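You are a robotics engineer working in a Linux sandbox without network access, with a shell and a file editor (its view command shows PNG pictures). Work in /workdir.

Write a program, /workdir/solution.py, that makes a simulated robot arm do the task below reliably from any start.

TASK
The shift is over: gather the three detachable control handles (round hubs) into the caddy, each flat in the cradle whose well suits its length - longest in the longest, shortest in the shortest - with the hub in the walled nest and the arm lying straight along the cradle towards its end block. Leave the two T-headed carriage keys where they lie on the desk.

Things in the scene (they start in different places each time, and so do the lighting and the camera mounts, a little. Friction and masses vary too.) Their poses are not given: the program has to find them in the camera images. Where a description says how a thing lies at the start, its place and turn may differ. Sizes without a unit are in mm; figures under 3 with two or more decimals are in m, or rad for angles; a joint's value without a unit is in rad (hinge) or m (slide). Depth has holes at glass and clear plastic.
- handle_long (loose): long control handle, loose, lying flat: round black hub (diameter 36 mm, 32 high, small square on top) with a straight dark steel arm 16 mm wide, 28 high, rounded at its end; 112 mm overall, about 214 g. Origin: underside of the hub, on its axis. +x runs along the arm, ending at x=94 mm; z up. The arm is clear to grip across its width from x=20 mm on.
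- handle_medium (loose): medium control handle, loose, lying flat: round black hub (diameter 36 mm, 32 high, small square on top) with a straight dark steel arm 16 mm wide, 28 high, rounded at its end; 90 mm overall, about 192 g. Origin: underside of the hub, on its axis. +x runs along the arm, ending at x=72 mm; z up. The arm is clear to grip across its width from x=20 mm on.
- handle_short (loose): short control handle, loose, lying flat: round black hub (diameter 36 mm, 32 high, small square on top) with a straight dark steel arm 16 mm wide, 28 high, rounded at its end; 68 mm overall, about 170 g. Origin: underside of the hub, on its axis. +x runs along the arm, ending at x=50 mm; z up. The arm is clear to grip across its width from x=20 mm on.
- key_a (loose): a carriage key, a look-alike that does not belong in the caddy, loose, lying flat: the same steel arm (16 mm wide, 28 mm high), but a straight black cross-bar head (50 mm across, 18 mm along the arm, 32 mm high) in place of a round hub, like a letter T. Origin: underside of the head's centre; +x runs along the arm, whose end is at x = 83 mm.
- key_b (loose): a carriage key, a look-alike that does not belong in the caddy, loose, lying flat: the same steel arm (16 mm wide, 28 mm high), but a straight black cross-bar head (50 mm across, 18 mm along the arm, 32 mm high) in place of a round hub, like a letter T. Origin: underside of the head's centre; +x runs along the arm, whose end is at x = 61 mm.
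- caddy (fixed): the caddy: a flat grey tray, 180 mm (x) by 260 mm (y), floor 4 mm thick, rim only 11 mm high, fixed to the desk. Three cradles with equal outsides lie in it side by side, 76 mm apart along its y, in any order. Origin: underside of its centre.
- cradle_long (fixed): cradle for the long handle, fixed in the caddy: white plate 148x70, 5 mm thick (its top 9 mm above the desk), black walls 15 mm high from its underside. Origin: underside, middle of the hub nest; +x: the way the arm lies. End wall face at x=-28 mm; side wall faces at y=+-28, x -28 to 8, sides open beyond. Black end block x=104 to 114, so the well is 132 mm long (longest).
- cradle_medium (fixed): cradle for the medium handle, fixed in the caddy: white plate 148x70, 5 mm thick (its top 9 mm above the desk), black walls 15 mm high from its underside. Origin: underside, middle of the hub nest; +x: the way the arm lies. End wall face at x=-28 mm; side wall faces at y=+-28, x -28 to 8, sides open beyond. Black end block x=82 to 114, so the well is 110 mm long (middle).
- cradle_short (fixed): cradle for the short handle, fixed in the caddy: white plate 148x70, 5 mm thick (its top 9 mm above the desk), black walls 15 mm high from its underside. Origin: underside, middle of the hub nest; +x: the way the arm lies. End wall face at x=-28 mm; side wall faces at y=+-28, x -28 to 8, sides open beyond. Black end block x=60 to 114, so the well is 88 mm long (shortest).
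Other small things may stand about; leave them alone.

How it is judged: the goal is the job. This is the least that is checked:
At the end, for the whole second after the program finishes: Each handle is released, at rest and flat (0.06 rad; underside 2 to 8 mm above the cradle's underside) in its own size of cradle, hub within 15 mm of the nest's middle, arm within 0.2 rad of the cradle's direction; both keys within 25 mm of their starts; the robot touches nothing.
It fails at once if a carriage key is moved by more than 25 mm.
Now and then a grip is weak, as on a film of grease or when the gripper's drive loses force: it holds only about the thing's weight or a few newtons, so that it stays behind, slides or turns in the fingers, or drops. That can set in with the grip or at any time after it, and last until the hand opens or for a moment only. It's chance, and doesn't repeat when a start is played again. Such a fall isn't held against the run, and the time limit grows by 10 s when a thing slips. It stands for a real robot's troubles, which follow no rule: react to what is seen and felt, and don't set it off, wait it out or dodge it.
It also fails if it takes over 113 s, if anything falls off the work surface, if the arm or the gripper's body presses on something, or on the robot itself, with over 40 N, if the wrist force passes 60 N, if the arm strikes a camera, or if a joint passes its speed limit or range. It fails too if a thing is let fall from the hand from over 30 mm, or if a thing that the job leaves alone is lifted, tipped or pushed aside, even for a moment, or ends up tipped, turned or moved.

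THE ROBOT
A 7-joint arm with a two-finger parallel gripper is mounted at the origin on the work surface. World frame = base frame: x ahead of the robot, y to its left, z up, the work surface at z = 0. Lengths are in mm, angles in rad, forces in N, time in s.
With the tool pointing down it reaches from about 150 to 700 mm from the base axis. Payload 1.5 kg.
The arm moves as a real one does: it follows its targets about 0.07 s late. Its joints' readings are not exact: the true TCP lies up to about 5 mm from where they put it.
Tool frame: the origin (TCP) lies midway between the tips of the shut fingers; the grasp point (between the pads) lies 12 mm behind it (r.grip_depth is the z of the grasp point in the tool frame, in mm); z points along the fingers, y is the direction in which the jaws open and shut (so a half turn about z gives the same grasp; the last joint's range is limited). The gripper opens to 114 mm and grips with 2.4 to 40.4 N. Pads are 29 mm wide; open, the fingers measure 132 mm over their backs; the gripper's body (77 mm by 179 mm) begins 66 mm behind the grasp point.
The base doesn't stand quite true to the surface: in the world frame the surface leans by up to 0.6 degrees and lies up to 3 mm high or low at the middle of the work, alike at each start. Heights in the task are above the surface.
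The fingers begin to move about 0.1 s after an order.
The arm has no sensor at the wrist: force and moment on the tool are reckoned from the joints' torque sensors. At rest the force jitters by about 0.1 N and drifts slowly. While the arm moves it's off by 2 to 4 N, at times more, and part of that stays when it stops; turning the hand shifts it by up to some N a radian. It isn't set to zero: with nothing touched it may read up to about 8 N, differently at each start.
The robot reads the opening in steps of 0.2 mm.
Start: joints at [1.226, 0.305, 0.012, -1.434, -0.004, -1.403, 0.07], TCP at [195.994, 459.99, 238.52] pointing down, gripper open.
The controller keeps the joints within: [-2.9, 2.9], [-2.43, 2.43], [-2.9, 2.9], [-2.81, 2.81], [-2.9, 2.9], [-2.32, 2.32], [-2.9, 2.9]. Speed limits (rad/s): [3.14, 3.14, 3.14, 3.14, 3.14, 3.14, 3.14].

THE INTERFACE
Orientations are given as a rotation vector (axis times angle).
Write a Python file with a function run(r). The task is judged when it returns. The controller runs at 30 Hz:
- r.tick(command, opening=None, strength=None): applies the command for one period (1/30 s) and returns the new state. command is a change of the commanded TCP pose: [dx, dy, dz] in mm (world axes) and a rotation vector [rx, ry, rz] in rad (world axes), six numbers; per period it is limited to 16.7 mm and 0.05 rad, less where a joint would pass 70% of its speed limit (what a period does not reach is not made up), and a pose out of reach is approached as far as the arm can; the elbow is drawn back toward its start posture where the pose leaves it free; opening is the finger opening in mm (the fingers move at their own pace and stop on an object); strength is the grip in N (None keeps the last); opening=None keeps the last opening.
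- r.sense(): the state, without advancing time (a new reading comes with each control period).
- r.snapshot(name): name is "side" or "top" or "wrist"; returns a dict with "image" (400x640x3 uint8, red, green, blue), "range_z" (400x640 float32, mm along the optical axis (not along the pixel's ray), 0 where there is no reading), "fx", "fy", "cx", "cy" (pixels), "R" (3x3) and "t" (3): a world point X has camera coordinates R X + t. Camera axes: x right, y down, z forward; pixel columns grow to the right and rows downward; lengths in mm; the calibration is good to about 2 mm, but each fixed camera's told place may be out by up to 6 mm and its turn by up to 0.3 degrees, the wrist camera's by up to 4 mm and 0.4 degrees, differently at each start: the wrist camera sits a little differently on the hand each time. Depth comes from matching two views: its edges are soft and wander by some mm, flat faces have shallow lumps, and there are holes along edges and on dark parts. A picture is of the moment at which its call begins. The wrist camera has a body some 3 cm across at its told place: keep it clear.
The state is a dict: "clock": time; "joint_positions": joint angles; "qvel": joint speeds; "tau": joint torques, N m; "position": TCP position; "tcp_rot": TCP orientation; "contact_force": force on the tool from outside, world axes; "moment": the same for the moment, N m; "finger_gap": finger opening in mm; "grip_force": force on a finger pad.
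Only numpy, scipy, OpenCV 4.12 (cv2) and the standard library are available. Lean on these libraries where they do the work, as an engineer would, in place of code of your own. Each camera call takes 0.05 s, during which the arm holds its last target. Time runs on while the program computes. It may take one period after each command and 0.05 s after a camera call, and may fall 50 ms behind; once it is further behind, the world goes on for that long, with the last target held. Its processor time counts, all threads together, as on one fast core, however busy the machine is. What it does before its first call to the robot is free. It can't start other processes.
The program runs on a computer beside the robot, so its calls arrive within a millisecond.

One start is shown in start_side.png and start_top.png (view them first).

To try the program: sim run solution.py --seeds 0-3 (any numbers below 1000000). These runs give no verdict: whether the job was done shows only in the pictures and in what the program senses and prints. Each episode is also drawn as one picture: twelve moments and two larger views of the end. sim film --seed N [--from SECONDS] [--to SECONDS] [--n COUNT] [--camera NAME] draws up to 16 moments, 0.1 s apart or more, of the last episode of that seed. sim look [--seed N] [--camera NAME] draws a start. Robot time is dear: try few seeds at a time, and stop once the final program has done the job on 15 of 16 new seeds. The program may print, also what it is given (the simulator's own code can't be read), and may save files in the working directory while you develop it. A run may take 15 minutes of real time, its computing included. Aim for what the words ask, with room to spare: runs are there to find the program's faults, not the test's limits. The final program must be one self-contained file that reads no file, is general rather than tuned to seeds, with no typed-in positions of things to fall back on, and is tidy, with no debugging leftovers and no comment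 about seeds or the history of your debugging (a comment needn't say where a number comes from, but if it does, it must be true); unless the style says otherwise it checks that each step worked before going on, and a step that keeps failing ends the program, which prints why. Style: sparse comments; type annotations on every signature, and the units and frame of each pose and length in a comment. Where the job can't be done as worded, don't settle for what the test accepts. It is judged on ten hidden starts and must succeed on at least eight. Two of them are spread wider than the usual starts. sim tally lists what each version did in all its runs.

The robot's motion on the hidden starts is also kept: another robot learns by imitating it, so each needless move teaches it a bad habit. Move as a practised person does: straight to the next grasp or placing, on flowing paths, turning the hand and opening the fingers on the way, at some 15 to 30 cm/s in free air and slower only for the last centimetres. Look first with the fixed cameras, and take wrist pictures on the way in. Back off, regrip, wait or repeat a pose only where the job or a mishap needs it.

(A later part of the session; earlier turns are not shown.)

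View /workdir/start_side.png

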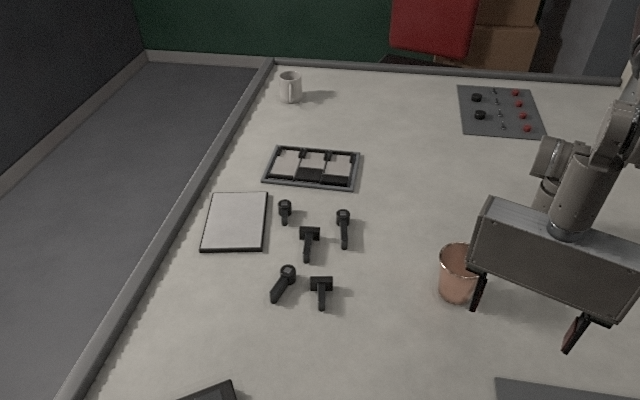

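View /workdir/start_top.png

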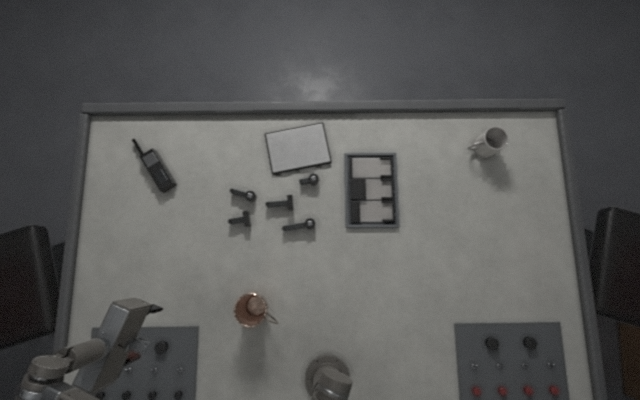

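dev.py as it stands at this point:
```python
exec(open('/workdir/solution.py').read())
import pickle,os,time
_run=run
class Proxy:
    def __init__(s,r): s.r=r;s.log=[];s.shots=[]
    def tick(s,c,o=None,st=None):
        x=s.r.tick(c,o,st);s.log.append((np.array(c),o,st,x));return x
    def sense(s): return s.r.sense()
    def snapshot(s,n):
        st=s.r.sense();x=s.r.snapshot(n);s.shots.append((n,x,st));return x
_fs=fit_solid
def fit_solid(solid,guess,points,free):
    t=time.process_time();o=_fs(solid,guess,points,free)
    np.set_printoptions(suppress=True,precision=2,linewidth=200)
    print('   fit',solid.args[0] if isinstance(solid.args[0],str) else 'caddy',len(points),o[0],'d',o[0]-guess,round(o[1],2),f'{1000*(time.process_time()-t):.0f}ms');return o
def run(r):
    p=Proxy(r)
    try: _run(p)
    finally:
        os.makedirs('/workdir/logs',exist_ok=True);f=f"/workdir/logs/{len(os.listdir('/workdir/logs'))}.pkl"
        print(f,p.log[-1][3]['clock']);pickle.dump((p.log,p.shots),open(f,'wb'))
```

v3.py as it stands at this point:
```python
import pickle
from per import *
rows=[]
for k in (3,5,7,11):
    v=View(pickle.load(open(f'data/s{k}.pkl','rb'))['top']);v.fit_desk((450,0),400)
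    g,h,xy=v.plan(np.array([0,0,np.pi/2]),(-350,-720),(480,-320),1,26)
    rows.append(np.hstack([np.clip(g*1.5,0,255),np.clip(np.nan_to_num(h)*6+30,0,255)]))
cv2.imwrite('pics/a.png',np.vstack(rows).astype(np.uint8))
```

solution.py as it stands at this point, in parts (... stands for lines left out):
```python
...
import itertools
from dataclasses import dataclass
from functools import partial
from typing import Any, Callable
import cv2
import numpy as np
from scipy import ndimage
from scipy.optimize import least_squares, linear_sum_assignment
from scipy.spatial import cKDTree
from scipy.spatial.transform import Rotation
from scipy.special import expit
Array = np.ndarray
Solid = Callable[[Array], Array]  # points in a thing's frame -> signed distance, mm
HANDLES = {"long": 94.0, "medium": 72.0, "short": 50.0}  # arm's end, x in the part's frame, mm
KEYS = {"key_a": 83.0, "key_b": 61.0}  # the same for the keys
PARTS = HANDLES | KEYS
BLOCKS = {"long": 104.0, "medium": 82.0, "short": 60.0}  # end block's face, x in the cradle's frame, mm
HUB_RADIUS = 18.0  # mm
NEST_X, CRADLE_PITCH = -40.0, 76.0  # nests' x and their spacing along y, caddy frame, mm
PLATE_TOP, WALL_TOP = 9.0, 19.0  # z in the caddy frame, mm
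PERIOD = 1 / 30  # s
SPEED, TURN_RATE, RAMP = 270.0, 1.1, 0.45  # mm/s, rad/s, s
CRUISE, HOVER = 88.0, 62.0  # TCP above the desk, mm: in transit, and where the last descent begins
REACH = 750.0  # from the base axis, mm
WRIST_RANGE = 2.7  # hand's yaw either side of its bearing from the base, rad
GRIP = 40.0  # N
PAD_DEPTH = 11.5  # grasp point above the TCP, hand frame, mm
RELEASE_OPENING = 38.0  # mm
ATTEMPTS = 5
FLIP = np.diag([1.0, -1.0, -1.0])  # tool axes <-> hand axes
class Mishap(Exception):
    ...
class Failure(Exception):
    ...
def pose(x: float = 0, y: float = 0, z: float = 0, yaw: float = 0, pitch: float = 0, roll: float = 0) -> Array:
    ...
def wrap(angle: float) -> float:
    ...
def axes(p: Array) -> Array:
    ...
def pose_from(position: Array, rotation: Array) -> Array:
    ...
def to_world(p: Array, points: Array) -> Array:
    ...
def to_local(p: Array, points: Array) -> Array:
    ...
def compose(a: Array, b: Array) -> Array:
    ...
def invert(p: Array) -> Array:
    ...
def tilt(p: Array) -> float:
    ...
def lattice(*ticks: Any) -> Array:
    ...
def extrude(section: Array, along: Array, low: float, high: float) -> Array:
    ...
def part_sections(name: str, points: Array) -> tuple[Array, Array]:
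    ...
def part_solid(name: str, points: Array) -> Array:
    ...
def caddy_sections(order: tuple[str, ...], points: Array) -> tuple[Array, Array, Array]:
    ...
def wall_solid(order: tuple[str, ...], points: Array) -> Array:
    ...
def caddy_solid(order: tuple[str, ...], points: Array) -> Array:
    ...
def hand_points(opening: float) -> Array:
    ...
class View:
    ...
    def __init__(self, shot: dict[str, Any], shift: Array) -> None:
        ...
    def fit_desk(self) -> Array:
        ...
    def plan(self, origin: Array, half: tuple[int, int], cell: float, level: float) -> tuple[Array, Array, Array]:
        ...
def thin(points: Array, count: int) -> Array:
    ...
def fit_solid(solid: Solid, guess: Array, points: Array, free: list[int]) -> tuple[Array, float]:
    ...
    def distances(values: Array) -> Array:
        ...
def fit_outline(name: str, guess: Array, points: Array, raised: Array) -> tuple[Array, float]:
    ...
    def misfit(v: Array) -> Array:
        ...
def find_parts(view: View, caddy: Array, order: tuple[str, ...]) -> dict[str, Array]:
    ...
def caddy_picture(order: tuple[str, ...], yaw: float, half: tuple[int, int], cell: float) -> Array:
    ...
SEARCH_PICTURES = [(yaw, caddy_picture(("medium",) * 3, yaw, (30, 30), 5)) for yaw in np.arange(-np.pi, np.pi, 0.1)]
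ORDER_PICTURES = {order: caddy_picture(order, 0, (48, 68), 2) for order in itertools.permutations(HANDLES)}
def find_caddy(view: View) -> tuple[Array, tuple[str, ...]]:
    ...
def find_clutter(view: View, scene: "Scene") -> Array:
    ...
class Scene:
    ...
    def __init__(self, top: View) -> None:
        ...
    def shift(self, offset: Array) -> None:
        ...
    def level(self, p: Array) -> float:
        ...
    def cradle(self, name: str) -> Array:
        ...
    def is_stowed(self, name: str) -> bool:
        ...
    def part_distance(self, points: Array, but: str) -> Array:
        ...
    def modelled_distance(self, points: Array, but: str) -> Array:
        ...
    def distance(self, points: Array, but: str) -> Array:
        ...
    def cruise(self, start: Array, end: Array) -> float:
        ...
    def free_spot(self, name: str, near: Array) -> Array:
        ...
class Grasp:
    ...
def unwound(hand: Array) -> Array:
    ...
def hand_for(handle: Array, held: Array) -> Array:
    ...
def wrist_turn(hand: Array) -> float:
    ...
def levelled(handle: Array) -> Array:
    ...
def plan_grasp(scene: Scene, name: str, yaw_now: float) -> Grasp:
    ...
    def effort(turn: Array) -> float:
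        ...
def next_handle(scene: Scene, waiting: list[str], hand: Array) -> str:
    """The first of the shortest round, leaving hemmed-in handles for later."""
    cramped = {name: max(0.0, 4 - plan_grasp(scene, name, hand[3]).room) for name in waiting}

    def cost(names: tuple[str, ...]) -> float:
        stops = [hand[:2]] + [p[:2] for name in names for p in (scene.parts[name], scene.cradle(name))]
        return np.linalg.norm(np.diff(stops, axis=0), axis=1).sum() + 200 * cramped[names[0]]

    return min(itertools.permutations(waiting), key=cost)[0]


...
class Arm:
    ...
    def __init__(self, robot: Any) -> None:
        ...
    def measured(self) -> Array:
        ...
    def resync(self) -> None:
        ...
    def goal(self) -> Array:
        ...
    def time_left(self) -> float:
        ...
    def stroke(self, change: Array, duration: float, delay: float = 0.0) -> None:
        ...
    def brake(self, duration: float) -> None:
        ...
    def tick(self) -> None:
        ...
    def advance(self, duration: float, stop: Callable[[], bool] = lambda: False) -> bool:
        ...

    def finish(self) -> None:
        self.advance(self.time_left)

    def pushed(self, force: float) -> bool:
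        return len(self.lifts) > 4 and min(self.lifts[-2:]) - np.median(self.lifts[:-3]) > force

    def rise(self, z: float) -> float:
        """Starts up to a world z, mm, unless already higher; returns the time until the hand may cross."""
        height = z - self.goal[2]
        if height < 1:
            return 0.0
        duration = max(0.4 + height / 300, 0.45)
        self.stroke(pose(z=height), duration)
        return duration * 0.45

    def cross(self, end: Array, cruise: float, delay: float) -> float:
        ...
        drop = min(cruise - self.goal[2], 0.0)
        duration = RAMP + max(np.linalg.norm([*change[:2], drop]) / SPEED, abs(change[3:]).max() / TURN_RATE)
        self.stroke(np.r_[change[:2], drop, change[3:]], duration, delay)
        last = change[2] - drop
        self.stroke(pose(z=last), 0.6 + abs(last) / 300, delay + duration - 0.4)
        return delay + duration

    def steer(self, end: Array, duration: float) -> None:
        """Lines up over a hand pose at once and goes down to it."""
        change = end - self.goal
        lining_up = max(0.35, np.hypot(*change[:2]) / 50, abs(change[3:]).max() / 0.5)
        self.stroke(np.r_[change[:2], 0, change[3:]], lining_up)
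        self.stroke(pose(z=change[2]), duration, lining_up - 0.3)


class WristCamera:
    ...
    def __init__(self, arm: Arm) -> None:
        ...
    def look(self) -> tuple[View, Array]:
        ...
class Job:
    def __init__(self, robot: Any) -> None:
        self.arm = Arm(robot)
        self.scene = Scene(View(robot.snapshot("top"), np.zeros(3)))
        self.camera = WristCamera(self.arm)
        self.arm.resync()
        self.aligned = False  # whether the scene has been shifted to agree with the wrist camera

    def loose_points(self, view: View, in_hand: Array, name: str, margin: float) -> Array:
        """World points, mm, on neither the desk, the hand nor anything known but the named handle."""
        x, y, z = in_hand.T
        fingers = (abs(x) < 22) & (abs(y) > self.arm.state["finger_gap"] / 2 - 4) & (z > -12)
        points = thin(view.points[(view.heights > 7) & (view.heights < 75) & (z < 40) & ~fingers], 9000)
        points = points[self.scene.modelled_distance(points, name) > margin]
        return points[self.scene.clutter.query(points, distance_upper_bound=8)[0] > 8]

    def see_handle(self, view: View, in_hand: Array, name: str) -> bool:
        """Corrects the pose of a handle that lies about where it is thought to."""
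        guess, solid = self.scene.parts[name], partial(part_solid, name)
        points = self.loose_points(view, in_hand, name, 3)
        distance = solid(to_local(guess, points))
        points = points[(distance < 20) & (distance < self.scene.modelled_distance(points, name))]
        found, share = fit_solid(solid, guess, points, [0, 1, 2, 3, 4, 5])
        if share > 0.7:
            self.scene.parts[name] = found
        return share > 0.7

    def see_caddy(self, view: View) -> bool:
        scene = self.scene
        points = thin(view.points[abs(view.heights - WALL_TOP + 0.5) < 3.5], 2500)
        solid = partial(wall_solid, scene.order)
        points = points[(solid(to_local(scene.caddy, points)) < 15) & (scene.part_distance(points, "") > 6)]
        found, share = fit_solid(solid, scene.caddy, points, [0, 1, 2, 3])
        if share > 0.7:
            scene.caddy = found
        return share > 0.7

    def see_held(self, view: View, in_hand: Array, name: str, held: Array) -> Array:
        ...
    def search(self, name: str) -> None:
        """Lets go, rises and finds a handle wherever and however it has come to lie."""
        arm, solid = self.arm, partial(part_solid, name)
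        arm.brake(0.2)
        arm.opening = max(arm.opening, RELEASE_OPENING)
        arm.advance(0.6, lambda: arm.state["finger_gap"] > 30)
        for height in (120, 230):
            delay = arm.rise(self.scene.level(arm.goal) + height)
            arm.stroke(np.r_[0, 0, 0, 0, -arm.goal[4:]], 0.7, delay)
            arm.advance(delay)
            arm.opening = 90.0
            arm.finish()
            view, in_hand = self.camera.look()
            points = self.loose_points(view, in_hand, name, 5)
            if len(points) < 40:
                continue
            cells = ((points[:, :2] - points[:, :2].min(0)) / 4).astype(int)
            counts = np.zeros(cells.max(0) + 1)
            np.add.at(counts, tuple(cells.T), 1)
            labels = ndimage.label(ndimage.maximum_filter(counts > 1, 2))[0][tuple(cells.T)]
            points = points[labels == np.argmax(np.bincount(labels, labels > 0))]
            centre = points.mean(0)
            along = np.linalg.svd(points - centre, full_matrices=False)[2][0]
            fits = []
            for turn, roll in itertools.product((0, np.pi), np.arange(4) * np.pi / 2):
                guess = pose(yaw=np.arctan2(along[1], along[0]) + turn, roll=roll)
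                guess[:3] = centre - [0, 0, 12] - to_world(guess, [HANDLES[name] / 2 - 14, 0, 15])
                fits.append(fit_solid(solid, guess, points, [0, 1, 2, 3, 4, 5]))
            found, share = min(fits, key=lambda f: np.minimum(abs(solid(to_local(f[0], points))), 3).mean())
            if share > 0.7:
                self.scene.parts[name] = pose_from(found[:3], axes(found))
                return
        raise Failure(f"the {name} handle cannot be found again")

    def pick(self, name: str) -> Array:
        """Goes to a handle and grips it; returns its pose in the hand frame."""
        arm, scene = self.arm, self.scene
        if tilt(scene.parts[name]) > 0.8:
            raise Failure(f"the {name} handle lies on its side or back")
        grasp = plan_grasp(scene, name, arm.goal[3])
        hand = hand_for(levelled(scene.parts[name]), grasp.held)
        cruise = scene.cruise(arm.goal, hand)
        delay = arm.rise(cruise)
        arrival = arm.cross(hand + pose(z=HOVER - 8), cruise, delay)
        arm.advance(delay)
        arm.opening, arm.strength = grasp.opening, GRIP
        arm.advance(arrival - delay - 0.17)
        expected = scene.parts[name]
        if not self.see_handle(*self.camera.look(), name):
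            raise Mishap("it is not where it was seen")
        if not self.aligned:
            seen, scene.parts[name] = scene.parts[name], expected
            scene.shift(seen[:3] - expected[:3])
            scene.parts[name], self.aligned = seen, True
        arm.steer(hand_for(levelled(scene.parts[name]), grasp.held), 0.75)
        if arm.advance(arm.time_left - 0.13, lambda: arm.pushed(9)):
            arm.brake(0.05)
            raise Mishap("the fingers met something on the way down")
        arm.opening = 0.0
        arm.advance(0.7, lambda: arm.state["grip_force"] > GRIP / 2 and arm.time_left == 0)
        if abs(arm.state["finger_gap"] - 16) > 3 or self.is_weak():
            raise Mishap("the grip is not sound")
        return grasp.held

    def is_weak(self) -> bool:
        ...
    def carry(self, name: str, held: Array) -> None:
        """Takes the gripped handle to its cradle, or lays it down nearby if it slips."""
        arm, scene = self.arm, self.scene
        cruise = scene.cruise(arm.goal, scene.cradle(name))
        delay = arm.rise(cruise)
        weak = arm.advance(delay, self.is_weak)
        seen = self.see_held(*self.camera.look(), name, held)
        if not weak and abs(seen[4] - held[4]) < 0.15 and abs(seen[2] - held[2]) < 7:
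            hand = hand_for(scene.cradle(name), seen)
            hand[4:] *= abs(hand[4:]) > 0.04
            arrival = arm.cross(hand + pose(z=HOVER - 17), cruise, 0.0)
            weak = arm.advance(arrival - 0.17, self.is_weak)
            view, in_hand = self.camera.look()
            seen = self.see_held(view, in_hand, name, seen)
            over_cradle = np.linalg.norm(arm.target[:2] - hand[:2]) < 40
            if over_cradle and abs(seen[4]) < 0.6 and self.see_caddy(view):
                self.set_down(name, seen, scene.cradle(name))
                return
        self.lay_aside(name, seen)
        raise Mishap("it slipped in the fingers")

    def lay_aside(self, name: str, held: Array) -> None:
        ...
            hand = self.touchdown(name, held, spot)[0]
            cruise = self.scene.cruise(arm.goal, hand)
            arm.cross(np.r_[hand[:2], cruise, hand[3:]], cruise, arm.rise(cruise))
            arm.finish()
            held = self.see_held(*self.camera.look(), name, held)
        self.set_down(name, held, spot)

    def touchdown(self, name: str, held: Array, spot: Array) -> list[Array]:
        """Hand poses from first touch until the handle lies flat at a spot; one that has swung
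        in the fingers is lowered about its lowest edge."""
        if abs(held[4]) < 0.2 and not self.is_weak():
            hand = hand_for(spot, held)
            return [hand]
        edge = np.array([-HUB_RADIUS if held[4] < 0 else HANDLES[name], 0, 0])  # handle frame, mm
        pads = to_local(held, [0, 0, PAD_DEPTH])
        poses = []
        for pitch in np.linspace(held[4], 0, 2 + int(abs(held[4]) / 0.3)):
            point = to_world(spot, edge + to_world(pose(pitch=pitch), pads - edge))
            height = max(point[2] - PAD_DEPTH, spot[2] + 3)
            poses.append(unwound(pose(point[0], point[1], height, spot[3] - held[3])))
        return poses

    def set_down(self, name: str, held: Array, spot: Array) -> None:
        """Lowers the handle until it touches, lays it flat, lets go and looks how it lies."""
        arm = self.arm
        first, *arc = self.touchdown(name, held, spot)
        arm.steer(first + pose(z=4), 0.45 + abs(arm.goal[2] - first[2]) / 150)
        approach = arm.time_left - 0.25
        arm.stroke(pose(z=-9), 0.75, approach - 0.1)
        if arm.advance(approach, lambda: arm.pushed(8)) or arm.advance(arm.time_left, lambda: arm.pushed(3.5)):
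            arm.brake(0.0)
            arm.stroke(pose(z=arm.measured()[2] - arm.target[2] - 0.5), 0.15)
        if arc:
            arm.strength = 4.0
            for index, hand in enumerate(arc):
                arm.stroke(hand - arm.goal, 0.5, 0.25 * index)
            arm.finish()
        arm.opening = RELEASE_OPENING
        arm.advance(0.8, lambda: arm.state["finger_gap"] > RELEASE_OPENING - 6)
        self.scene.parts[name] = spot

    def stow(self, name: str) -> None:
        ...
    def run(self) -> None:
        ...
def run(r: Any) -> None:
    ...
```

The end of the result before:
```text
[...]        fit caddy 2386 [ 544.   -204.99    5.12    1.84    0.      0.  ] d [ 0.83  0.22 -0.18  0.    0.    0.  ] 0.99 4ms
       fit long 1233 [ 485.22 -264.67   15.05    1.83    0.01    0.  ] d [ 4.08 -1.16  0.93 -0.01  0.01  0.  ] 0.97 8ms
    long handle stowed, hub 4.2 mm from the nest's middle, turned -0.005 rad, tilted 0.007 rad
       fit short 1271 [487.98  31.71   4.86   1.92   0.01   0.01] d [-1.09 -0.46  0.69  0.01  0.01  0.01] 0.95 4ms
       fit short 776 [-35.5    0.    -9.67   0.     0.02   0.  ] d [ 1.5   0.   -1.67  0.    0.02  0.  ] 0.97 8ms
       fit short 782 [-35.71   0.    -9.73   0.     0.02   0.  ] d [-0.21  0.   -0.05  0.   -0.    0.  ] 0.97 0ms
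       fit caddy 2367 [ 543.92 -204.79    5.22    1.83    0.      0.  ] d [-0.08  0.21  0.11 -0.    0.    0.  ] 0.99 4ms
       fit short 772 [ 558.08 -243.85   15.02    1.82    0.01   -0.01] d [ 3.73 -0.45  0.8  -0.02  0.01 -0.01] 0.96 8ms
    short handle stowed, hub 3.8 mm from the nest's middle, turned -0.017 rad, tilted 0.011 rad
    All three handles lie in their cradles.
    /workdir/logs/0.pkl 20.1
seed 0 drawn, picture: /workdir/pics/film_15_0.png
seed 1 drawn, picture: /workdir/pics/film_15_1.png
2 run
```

```bash
cd /workdir; cat > lg.py <<'E'
import pickle,sys,cv2,numpy as np
np.set_printoptions(suppress=True,precision=1,linewidth=200)
log,shots=pickle.load(open(f'logs/{sys.argv[1]}.pkl','rb'));a,b=float(sys.argv[2]),float(sys.argv[3]);st=int(sys.argv[4]) if len(sys.argv)>4 else 1
P=np.array([195.994,459.99,238.52])
for i,(c,o,sg,s) in enumerate(log):
    P=P+c[:3]
    if a<=s['clock']<=b and i%st==0: print(f"{s['clock']:.2f}",P,s['position']-P,s['contact_force'],o,sg,round(s['finger_gap'],1),round(s['grip_force'],1))
ims=[]
for n,x,s in shots:
    if a<=s['clock']<=b:
        im=x['image'][...,::-1].copy();im=(255*(im/255)**.7).astype(np.uint8);cv2.putText(im,f"{s['clock']:.2f}",(5,25),0,.8,(0,0,255),2);ims.append(im)
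ims+=[np.zeros((400,640,3),np.uint8)]*(-len(ims)%3)
if ims: cv2.imwrite('pics/a.png',np.vstack([np.hstack(ims[i:i+3]) for i in range(0,len(ims),3)]))
E
python3 lg.py 1 0 0.7; python3 lg.py 1 2.2 4.6
```

View /workdir/pics/a.png

View /workdir/pics/film_15_0.png

```text
0.03 [196.  460.  238.5] [-4.  0. -2.] [ 2.6  2.5 -4.1] None None 114.3 0.0
0.31 [196.  460.  238.5] [-4.  0. -2.] [ 2.1  1.5 -3.9] 42 40.0 114.3 0.0
0.34 [196.2 459.8 238.4] [-4.2  0.2 -1.9] [ 2.   1.4 -3.9] 42 40.0 114.3 0.0
0.38 [196.7 459.3 238.1] [-4.7  0.7 -1.6] [ 2.1  1.6 -3.7] 42 40.0 114.3 0.0
0.41 [197.6 458.4 237.6] [-5.7  1.6 -1.1] [ 2.   1.4 -3.8] 42 40.0 113.0 0.0
0.44 [199.1 456.9 236.8] [-6.9  3.1 -0. ] [ 1.3  1.5 -4.3] 42 40.0 110.4 0.0
0.47 [201.2 454.8 235.6] [-8.   4.9  1. ] [ 1.3  2.9 -5.9] 42 40.0 107.3 0.0
0.51 [204. 452. 234.] [-9.1  6.4  2.1] [ 0.4  2.9 -4.5] 42 40.0 103.8 0.0
0.54 [207.5 448.6 232. ] [-10.1   7.7   3. ] [-0.1  2.2 -4.1] 42 40.0 100.2 0.0
0.57 [211.7 444.4 229.7] [-10.9   9.    3.9] [ 1.2  5.  -6.7] 42 40.0 96.5 0.0
0.61 [216.4 439.7 227. ] [-11.8  10.1   4.6] [ 2.1  2.3 -3.5] 42 40.0 92.7 0.0
0.64 [221.7 434.5 224. ] [-12.6  11.2   5.3] [ 1.4  3.5 -3.3] 42 40.0 89.0 0.0
0.68 [227.3 428.9 220.9] [-13.4  12.1   5.9] [-0.3  4.  -6.1] 42 40.0 85.2 0.0
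2.23 [449.1 205.4  73.5] [ 1.6  5.9 10. ] [-2.   3.5 -4.1] 42 40.0 42.1 0.0
2.26 [449.1 204.6  69.1] [ 1.1  5.1 10.7] [-3.1  3.1 -3.9] 42 40.0 42.1 0.0
2.29 [449.2 204.1  64.2] [ 0.2  3.6 11.2] [-2.4  3.9 -4.2] 42 40.0 42.1 0.0
2.33 [449.2 203.9  59. ] [-0.7  2.  11.6] [-2.4  1.6 -4.7] 42 40.0 42.1 0.0
2.36 [449.2 203.8  53.7] [-0.4  0.7 12. ] [-2.8  2.4 -6.2] 42 40.0 42.1 0.0
2.39 [449.2 203.8  48.2] [ 0.3 -0.3 12.2] [-2.4  3.2 -4.9] 42 40.0 42.1 0.0
2.42 [449.2 203.8  42.8] [ 0.9 -1.3 12.3] [-1.3  1.4 -3.7] 42 40.0 42.1 0.0
2.46 [449.2 203.8  37.7] [ 0.7 -1.  12. ] [-1.5  3.1 -4.8] 42 40.0 42.1 0.0
2.49 [449.2 203.8  32.8] [ 0.4 -0.6 11.4] [-1.7  1.9 -6.9] 42 40.0 42.1 0.0
2.52 [449.2 203.8  28.4] [ 0.2 -0.4 10.6] [-1.5  2.8 -3.5] 42 40.0 42.1 0.0
2.56 [449.2 203.8  24.6] [-0.  -0.3  9.5] [-0.9  3.1 -4.8] 42 40.0 42.1 0.0
2.59 [449.2 203.8  21.4] [-0.1 -0.2  8.3] [-1.5  3.8 -5.5] 42 40.0 42.1 0.0
2.62 [449.2 203.8  19. ] [-0.1 -0.2  6.9] [-2.   2.8 -5.7] 42 40.0 42.1 0.0
2.66 [449.2 203.8  17.2] [-0.1 -0.3  5.4] [-2.2  2.8 -5.3] 42 40.0 42.1 0.0
2.69 [449.2 203.8  16.1] [-0.1 -0.4  3.9] [-2.8  2.2 -5.5] 0.0 40.0 42.1 0.0
2.73 [449.2 203.8  15.5] [-0.1 -0.5  2.6] [-2.5  2.4 -6.1] 0.0 40.0 42.1 0.0
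2.76 [449.2 203.8  15.3] [-0.  -0.6  1.5] [-1.6  2.4 -5.5] 0.0 40.0 42.1 0.0
2.79 [449.2 203.8  15.2] [ 0.  -0.5  0.9] [-2.1  3.1 -4.9] 0.0 40.0 40.8 0.0
2.83 [449.2 203.8  15.2] [ 0.  -0.3  0.5] [-2.2  2.3 -4.4] 0.0 40.0 38.1 0.0
2.86 [449.2 203.8  15.2] [ 0.  -0.1  0.4] [-2.4  2.4 -4.7] 0.0 40.0 35.0 0.0
2.89 [449.2 203.8  15.2] [ 0.2 -0.   0.4] [-2.   2.4 -4.5] 0.0 40.0 31.6 0.0
2.92 [449.2 203.8  15.2] [ 0.2 -0.   0.3] [-1.5  2.5 -4.8] 0.0 40.0 27.9 0.0
2.96 [449.2 203.8  15.2] [0.1 0.  0.3] [-1.5  2.6 -4.3] 0.0 40.0 24.3 0.0
2.99 [449.2 203.8  15.2] [-0.3 -0.1  0.2] [-2.7  3.  -4.7] 0.0 40.0 20.5 0.0
3.02 [449.2 203.8  15.2] [-0.8 -0.2  0.1] [-2.6  2.2 -6.2] 0.0 40.0 16.8 0.0
3.06 [449.2 203.8  15.2] [-0.4  0.   0. ] [ 0.8  3.3 -5.3] 0.0 40.0 15.8 40.0
3.09 [449.2 203.8  15.3] [-0.3  0.1  0. ] [ 0.4  3.2 -5.2] 0.0 40.0 15.8 40.0
3.12 [449.2 203.8  15.7] [-0.3  0.1 -0.5] [ 0.3  3.  -4.7] 0.0 40.0 15.8 40.0
3.16 [449.2 203.8  16.9] [-0.3  0.1 -1.6] [ 0.2  2.9 -4.7] 0.0 40.0 15.8 40.0
3.19 [449.2 203.8  19.1] [-0.3  0.1 -3.8] [ 0.6  3.1 -4.8] 0.0 40.0 15.8 40.0
3.23 [449.2 203.8  22.5] [-0.3  0.1 -7.2] [ 0.7  2.8 -7. ] 0.0 40.0 15.8 22.5
3.26 [449.2 203.8  27.2] [ -0.6  -0.  -11. ] [ 1.   4.2 -7.3] 0.0 40.0 16.0 7.7
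3.34 [449.2 203.8  32.9] [-3.  -1.9 -9.9] [-2.5  2.5 -5. ] 0.0 40.0 16.0 4.8
3.38 [449.2 203.8  37.6] [ -3.1  -1.6 -12.3] [-1.9  2.4 -7. ] 0.0 40.0 16.0 4.8
3.41 [449.2 203.8  41.3] [ -3.1  -1.4 -11.8] [-3.7  3.8 -6.8] 0.0 40.0 15.5 4.3
3.44 [449.2 203.8  43.6] [-3.1 -1.6 -9.3] [-4.1  2.3 -3.7] 0.0 40.0 8.5 0.0
3.48 [449.2 203.8  44.7] [-1.9 -1.  -6.2] [-2.9  3.7 -3.3] 0.0 40.0 4.2 0.0
3.51 [449.2 203.8  45. ] [-0.5 -0.3 -3.3] [-1.9  4.1 -4.2] 0.0 40.0 2.1 0.0
3.59 [449.2 203.8  45. ] [ 1.2  0.7 -0.3] [-1.7  3.8 -5.3] 38.0 40.0 0.5 0.0
3.62 [449.2 203.8  45. ] [ 0.5  0.4 -0.2] [-2.1  1.5 -6.5] 38.0 40.0 0.5 0.0
3.66 [449.2 203.8  45. ] [-0.3  0.1 -0.3] [-1.6  2.1 -6.2] 38.0 40.0 0.5 0.0
3.69 [449.2 203.8  45. ] [-1.1 -0.3 -0.2] [-2.4  3.2 -5.8] 38.0 40.0 1.8 0.0
3.73 [449.2 203.8  45. ] [-1.2 -0.4 -0.3] [-2.4  2.8 -6.1] 38.0 40.0 4.2 0.0
3.76 [449.2 203.8  45. ] [-0.7 -0.2 -0.2] [-1.9  3.5 -5.6] 38.0 40.0 7.5 0.0
3.79 [449.2 203.8  45. ] [-0.2 -0.  -0.2] [-1.9  2.5 -5.1] 38.0 40.0 10.9 0.0
3.83 [449.2 203.8  45. ] [ 0.2  0.1 -0.2] [-1.6  2.2 -5.1] 38.0 40.0 14.5 0.0
3.86 [449.2 203.8  45. ] [ 0.3  0.1 -0.1] [-2.1  1.8 -4.6] 38.0 40.0 18.3 0.0
3.89 [449.2 203.8  45. ] [ 0.4  0.2 -0.1] [-2.1  2.  -4.7] 38.0 40.0 22.0 0.0
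3.92 [449.2 203.8  45. ] [ 0.4  0.1 -0. ] [-2.3  2.2 -4.7] 38.0 40.0 25.8 0.0
3.96 [449.2 203.8  45. ] [0.4 0.2 0. ] [-2.5  2.2 -4.5] 38.0 40.0 29.5 0.0
3.99 [449.2 203.8  45. ] [0.4 0.2 0. ] [-2.5  2.4 -4.4] 38.0 40.0 33.3 0.0
4.03 [449.2 203.8  45. ] [0.5 0.2 0. ] [-2.4  2.8 -4.5] 38.0 40.0 35.7 0.0
4.06 [449.2 203.8  45.5] [ 0.5  0.2 -0.4] [-2.5  3.1 -4.5] 38.0 40.0 36.8 0.0
4.09 [449.2 203.8  46.6] [ 0.6  0.2 -1.4] [-2.3  3.3 -4.9] 38.0 40.0 37.5 0.0
4.12 [449.2 203.8  48.9] [ 0.4  0.2 -3.2] [-1.6  2.2 -4.9] 38.0 40.0 37.7 0.0
4.16 [449.2 203.8  52.3] [ 0.1  0.  -5.7] [-1.5  4.1 -5.3] 38.0 40.0 37.8 0.0
4.19 [449.2 203.8  57. ] [-0.6 -0.4 -8.4] [-2.4  3.7 -6.6] 38.0 40.0 38.0 0.0
4.22 [449.2 203.8  63. ] [ -1.3  -0.9 -11. ] [ 0.2  2.6 -5.7] 38.0 40.0 38.0 0.0
4.26 [449.2 203.8  70. ] [ -1.9  -1.4 -13.4] [-0.1  1.5 -6.9] 38.0 40.0 38.0 0.0
4.29 [449.2 203.8  77.8] [ -2.4  -1.6 -15.3] [-1.8  3.  -6.3] 38.0 40.0 38.0 0.0
4.33 [449.2 203.8  86. ] [ -2.5  -1.5 -16.6] [-4.5  3.3 -6.5] 90.0 40.0 38.0 0.0
4.36 [449.2 203.8  94.3] [ -2.1  -1.4 -17.1] [-2.1  2.3 -6.6] 90.0 40.0 38.0 0.0
4.39 [449.2 203.8 102.1] [ -1.8  -1.2 -16.7] [-2.1  3.3 -5.7] 90.0 40.0 38.0 0.0
4.42 [449.2 203.8 109.1] [ -1.4  -1.1 -15.4] [-0.6  3.8 -4.2] 90.0 40.0 39.3 0.0
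4.46 [449.2 203.8 115. ] [ -1.1  -1.  -13.5] [-0.6  2.3 -2.9] 90.0 40.0 41.9 0.0
4.49 [449.2 203.8 119.8] [ -0.9  -0.9 -11. ] [-0.9  2.2 -3.3] 90.0 40.0 45.0 0.0
4.53 [449.2 203.8 123.2] [-0.6 -0.8 -8.3] [-1.9  2.  -2.6] 90.0 40.0 48.4 0.0
4.56 [449.2 203.8 125.4] [-0.5 -0.7 -5.6] [-1.7  3.5 -5. ] 90.0 40.0 52.0 0.0
4.59 [449.2 203.8 126.6] [-0.4 -0.7 -3.2] [-2.6  2.8 -3.8] 90.0 40.0 55.7 0.0
```

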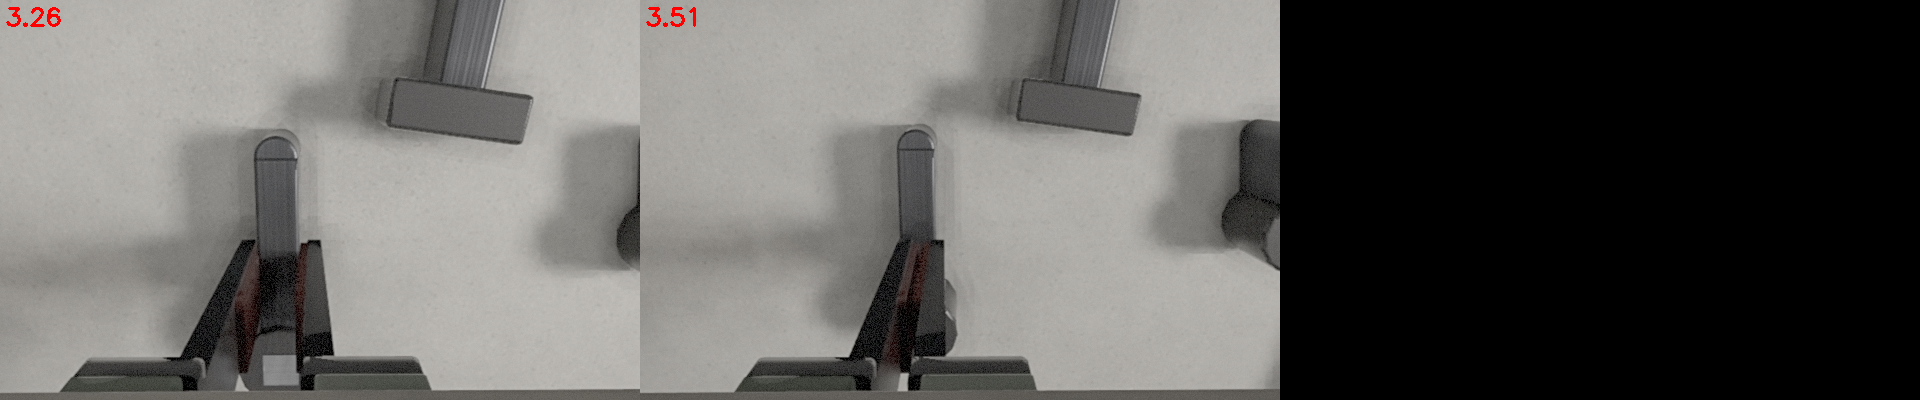

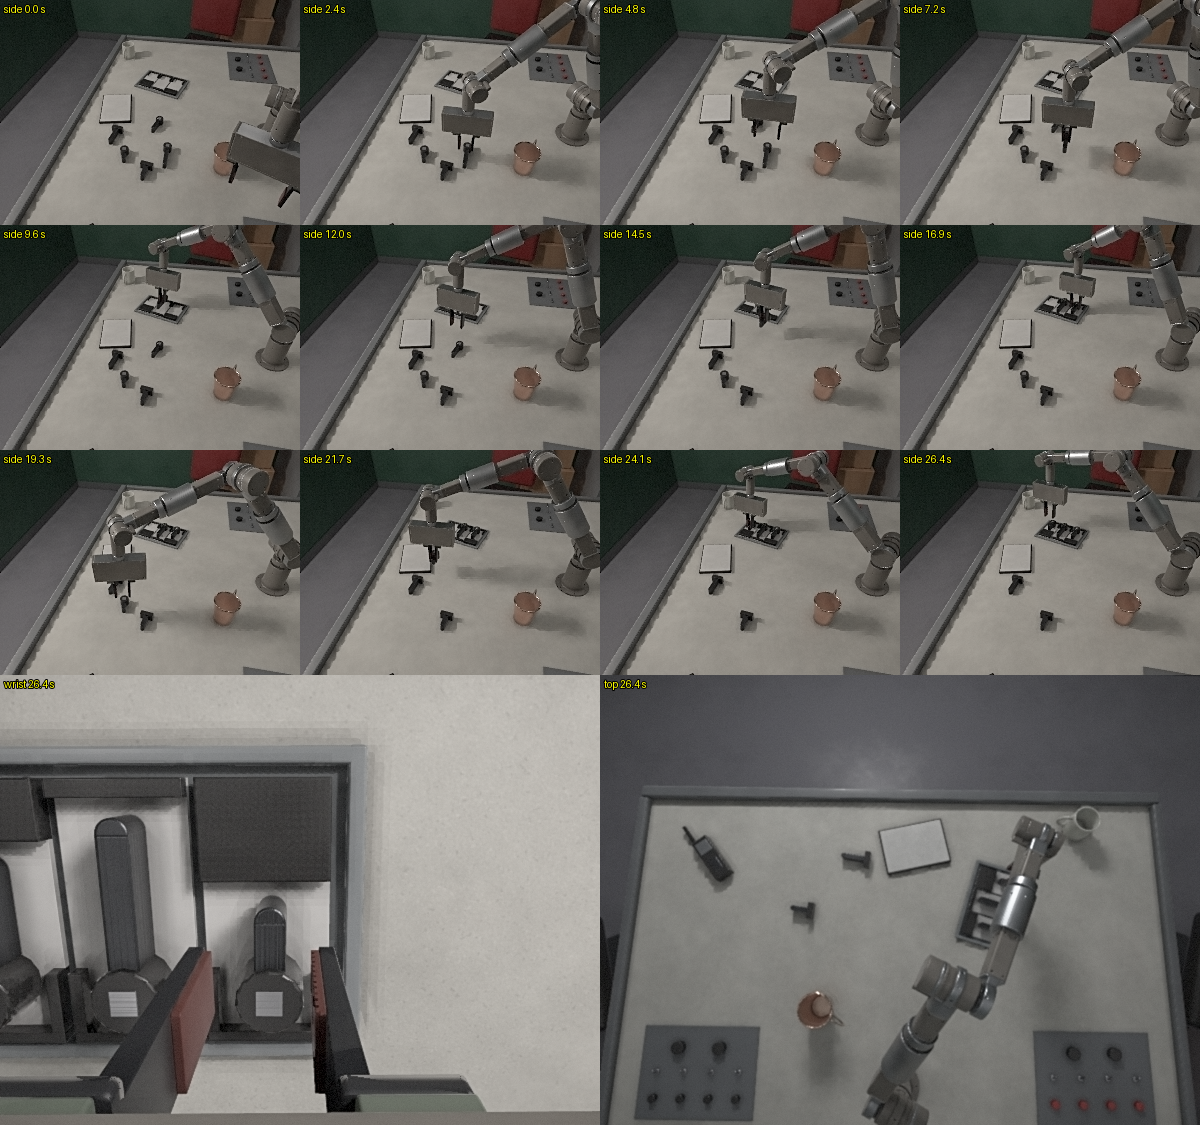

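```bash
cd /workdir; cat > v8.py <<'E'
import pickle,numpy as np
from scipy.spatial.transform import Rotation as Ro
np.set_printoptions(suppress=True,precision=1,linewidth=200)
for f in (0,1):
  log,_=pickle.load(open(f'logs/{f}.pkl','rb'))
  t=np.array([l[3]['clock'] for l in log]);C=np.cumsum([l[0][:3] for l in log],0)+log[0][3]['position'];M=np.array([l[3]['position'] for l in log])
  R=Ro.from_rotvec(log[0][3]['tcp_rot']);E=[]
  for l in log: R=Ro.from_rotvec(l[0][3:])*R;E.append((Ro.from_rotvec(l[3]['tcp_rot'])*R.inv()).as_rotvec())
  print('rot err mrad',np.array(E)[[88,180,280,380]]*1000)
  for lag in (.06,.067,.075):
    e=M-np.c_[[np.interp(t-lag,t,C[:,i]) for i in range(3)]].T
    print(f,lag,e[30:].std(0),e[10:52].mean(0),e[25:52].mean(0),e[30:].mean(0))
  e=M[2:]-C[:-2];print(e[4:70:4].T)
E
python3 v8.py
```

```text
rot err mrad [[  7.   -2.3 -10. ]
 [  6.   -3.6  -6. ]
 [ -1.4  -3.8  -3.6]
 [  5.8  -4.   -6.2]]
0 0.06 [2.  2.4 2.7] [0.2 1.9 4.4] [0.2 1.5 5.3] [3.4 0.3 2.3]
0 0.067 [1.8 1.9 2.3] [1.6 0.8 3.8] [1.6 0.4 4.6] [3.5 0.  2.3]
0 0.075 [1.6 2.  1.9] [ 3.1 -0.5  3.1] [ 3.2 -0.9  3.9] [ 3.6 -0.2  2.2]
[[-0.2  0.6  1.1  1.8  2.   2.   2.1  2.2  2.6  1.8 -0.3 -0.2  1.9  1.6  3.6  6.   4.6]
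 [ 1.2  1.7  1.7  1.5  1.4  1.4  1.6  1.9  1.7 -0.7 -1.8 -1.  -2.7 -5.   3.7  1.7 -0.4]
 [ 1.1  1.7  2.   2.1  2.9  5.   5.3  5.4  5.5  4.   3.5  3.7  3.6  2.8  3.8  3.9  3.2]]
rot err mrad [[ 3.7 -3.8 -8. ]
 [ 4.3 -4.8 -5.2]
 [ 2.7 -6.4 -4.4]
 [ 2.3 -6.9 -1.9]]
1 0.06 [1.8 2.1 2.6] [1.3 1.9 4.3] [1.5 1.7 5.3] [3.2 0.1 2.3]
1 0.067 [1.7 1.7 2.2] [2.5 0.7 3.7] [2.7 0.5 4.6] [ 3.3 -0.1  2.3]
1 0.075 [1.7 2.2 1.8] [ 3.9 -0.6  2.9] [ 4.1 -0.8  3.8] [ 3.4 -0.4  2.2]
[[-0.4  1.1  1.7  2.4  2.6  2.6  2.7  2.8  2.9  3.   2.4  2.5  1.3  5.2  4.4  4.2  3.9]
 [ 1.3  1.3  1.3  0.9  1.   1.1  1.1  1.3  1.5  1.7  1.2 -4.7 -2.4  3.2 -0.3 -0.5 -0.3]
 [ 1.   1.7  1.9  2.1  2.1  3.4  5.   5.2  5.3  5.3  4.5  3.5  3.3  4.3  3.4  3.4  3.2]]
```

```bash
cd /workdir; python3 - <<'E'
s=open('solution.py').read()
def rep(a,b):
    global s
    assert s.count(a)==1,(a,s.count(a));s=s.replace(a,b)
rep('''    @property
    def goal''','''    def trim(self) -> None:
        """On a straight descent, steers out any sideways gap between the commanded and the measured pose."""
        error = (self.measured() - self.target) * [1, 1, 0, 1, 1, 1]
        if np.hypot(*error[:2]) > 2:
            self.target = self.target + error
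            self.stroke(-error, 0.25)

    @property
    def goal''')
rep('''    def steer(self, end: Array, duration: float) -> None:
        """Lines up over a hand pose at once and goes down to it."""''','''    def steer(self, end: Array, duration: float) -> float:
        """Starts to line up over a hand pose and to go down to it; returns the time to line up."""''')
rep('''lining_up - 0.3)
''','''lining_up - 0.3)
        return lining_up
''')
rep('''        self.arm.resync()
        self.aligned''','''        self.aligned''')
rep('''        arm.steer(hand_for(levelled(scene.parts[name]), grasp.held), 0.75)
        if arm.advance(arm.time_left - 0.13, lambda: arm.pushed(9)):
            arm.brake(0.05)
            raise Mishap("the fingers met something on the way down")
        arm.opening = 0.0
        arm.advance(0.7, lambda: arm.state["grip_force"] > GRIP / 2 and arm.time_left == 0)
''','''        blocked = arm.advance(arm.steer(hand_for(levelled(scene.parts[name]), grasp.held), 0.8) + 0.07, arm.is_blocked)
        arm.trim()
        if blocked or arm.advance(arm.time_left - 0.17, arm.is_blocked):
            arm.brake(0.0)
            raise Mishap("the fingers met something on the way down")
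        arm.opening = 0.0
        arm.advance(arm.time_left + 0.1)
        arm.resync()
        arm.advance(0.5, lambda: arm.state["grip_force"] > GRIP / 2)
''')
rep('''    def rise(self''','''    def is_blocked(self) -> bool:
        return self.pushed(8)

    def rise(self''')
rep("arm.advance(approach, lambda: arm.pushed(8))","arm.advance(approach, arm.is_blocked)")
rep('''        cruise = scene.cruise(arm.goal, hand)
        delay = arm.rise(cruise)
        arrival''','''        near = np.linalg.norm(hand[:2] - arm.goal[:2]) < 40
        cruise = hand[2] + HOVER if near else scene.cruise(arm.goal, hand)
        delay = arm.rise(cruise)
        arrival''')
rep('''        for height in (120, 230):
''','''        if arm.goal[2] < self.scene.level(arm.goal) + HOVER:
            arm.rise(self.scene.level(arm.goal) + HOVER + 8)
            arm.finish()
            if self.see_handle(*self.camera.look(), name, 0.9):
                return
        for height in (130, 230):
''')
rep("in_hand: Array, name: str) -> bool:","in_hand: Array, name: str, agreement: float = 0.7) -> bool:")
rep('''        if share > 0.7:
            self.scene.parts[name] = found
        return share > 0.7''','''        if share > agreement:
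            self.scene.parts[name] = found
        return share > agreement''')
a=s.index("        if not weak and abs(seen[4]");b=s.index("    def touchdown")
s=s[:a]+'''        if weak or abs(seen[4] - held[4]) > 0.12 or abs(seen[2] - held[2]) > 7:
            arm.brake(0.1)
            arm.finish()
            self.set_down(name, self.see_held(*self.camera.look(), name, seen), levelled(scene.parts[name]))
            raise Mishap("it slipped as it was lifted")
        hand = hand_for(scene.cradle(name), seen)
        arrival = arm.cross(hand + pose(z=HOVER - 17), cruise, 0.0)
        if arm.advance(arrival - 0.17, self.is_weak):
            arm.brake(0.25)
            arm.finish()
        view, in_hand = self.camera.look()
        seen = self.see_held(view, in_hand, name, seen)
        if np.linalg.norm(arm.target[:2] - hand[:2]) > 40 or abs(seen[4]) > 0.6:
            self.lay_aside(name, seen)
            raise Mishap("it slipped on the way")
        if not self.see_caddy(view):
            self.lay_aside(name, seen)
            raise Mishap("the wrist camera does not show the caddy")
        self.set_down(name, seen, scene.cradle(name))

    def lay_aside(self, name: str, held: Array) -> None:
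        arm = self.arm
        arm.brake(0.2)
        hanging = compose(arm.goal, pose(held[0], 0, 0, held[3]))
        spot = self.scene.free_spot(name, hanging)
        hand = self.touchdown(name, held, spot)[0]
        if np.linalg.norm(hand[:2] - arm.goal[:2]) > 30:
            cruise = self.scene.cruise(arm.goal, hand)
            arm.cross(np.r_[hand[:2], cruise, hand[3:]], cruise, arm.rise(cruise))
            arm.finish()
            held = self.see_held(*self.camera.look(), name, held)
        self.set_down(name, held, spot)

'''+s[b:]
rep('''            hand = hand_for(spot, held)
            return [hand]''','''            return [hand_for(spot, held)]''')
rep("max(0.0, 4 - plan","max(0.0, 8 - plan")
open('solution.py','w').write(s)
E
sim run dev.py --seeds 2-7 | grep -v '   fit'
```

```text
seed 2: ran (22.37 s, 0.17 s of it while the program computed)
  peaks (forces smoothed over 0.04 s; joint_speed as a share of its limit): {'wrist_N': 6.77, 'joint_speed': 0.31}
  printed:
    long handle stowed, hub 0.4 mm from the nest's middle, turned 0.001 rad, tilted 0.007 rad
    short handle stowed, hub 0.4 mm from the nest's middle, turned -0.011 rad, tilted 0.009 rad
    medium handle stowed, hub 0.6 mm from the nest's middle, turned -0.001 rad, tilted 0.013 rad
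    All three handles lie in their cradles.
    /workdir/logs/5.pkl 21.0667
seed 3: ran (25.59 s, 0.16 s of it while the program computed)
  peaks (forces smoothed over 0.04 s; joint_speed as a share of its limit): {'wrist_N': 11.09, 'joint_speed': 0.29}
  printed:
    long handle stowed, hub 0.8 mm from the nest's middle, turned 0.001 rad, tilted 0.011 rad
    short handle stowed, hub 0.7 mm from the nest's middle, turned -0.008 rad, tilted 0.012 rad
    medium handle stowed, hub 1.0 mm from the nest's middle, turned -0.001 rad, tilted 0.008 rad
    All three handles lie in their cradles.
    /workdir/logs/4.pkl 24.2917
seed 4: ran (22.08 s, 0.15 s of it while the program computed)
  peaks (forces smoothed over 0.04 s; joint_speed as a share of its limit): {'wrist_N': 7.67, 'joint_speed': 0.33}
  printed:
    long handle stowed, hub 1.6 mm from the nest's middle, turned 0.001 rad, tilted 0.007 rad
    short handle stowed, hub 0.5 mm from the nest's middle, turned 0.013 rad, tilted 0.007 rad
    medium handle stowed, hub 0.9 mm from the nest's middle, turned 0.005 rad, tilted 0.012 rad
    All three handles lie in their cradles.
    /workdir/logs/2.pkl 20.7833
seed 5: ran (21.32 s, 0.15 s of it while the program computed)
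  peaks (forces smoothed over 0.04 s; joint_speed as a share of its limit): {'wrist_N': 10.3, 'joint_speed': 0.26}
  printed:
    long handle stowed, hub 0.3 mm from the nest's middle, turned 0.002 rad, tilted 0.004 rad
    medium handle stowed, hub 0.5 mm from the nest's middle, turned -0.001 rad, tilted 0.003 rad
    short handle stowed, hub 1.0 mm from the nest's middle, turned -0.007 rad, tilted 0.010 rad
    All three handles lie in their cradles.
    /workdir/logs/3.pkl 20.0167
seed 6: ran (20.88 s, 0.2 s of it while the program computed)
  peaks (forces smoothed over 0.04 s; joint_speed as a share of its limit): {'wrist_N': 8.37, 'joint_speed': 0.36}
  printed:
    short handle at 3.5 s: the grip is not sound
    short handle stowed, hub 1.0 mm from the nest's middle, turned -0.009 rad, tilted 0.011 rad
    medium handle at 16.3 s: the grip is not sound
    Stopped: the medium handle cannot be found again.
    /workdir/logs/7.pkl 19.4667
seed 7: ran (7.92 s, 0.12 s of it while the program computed)
  peaks (forces smoothed over 0.04 s; joint_speed as a share of its limit): {'wrist_N': 1.59, 'joint_speed': 0.23}
  printed:
    long handle at 3.4 s: the grip is not sound
    Stopped: the long handle cannot be found again.
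    /workdir/logs/6.pkl 6.575
seed 2 drawn, picture: /workdir/pics/film_21_2.png
seed 3 drawn, picture: /workdir/pics/film_21_3.png
seed 4 drawn, picture: /workdir/pics/film_21_4.png
seed 5 drawn, picture: /workdir/pics/film_21_5.png
seed 6 drawn, picture: /workdir/pics/film_21_6.png
seed 7 drawn, picture: /workdir/pics/film_21_7.png
6 run
```

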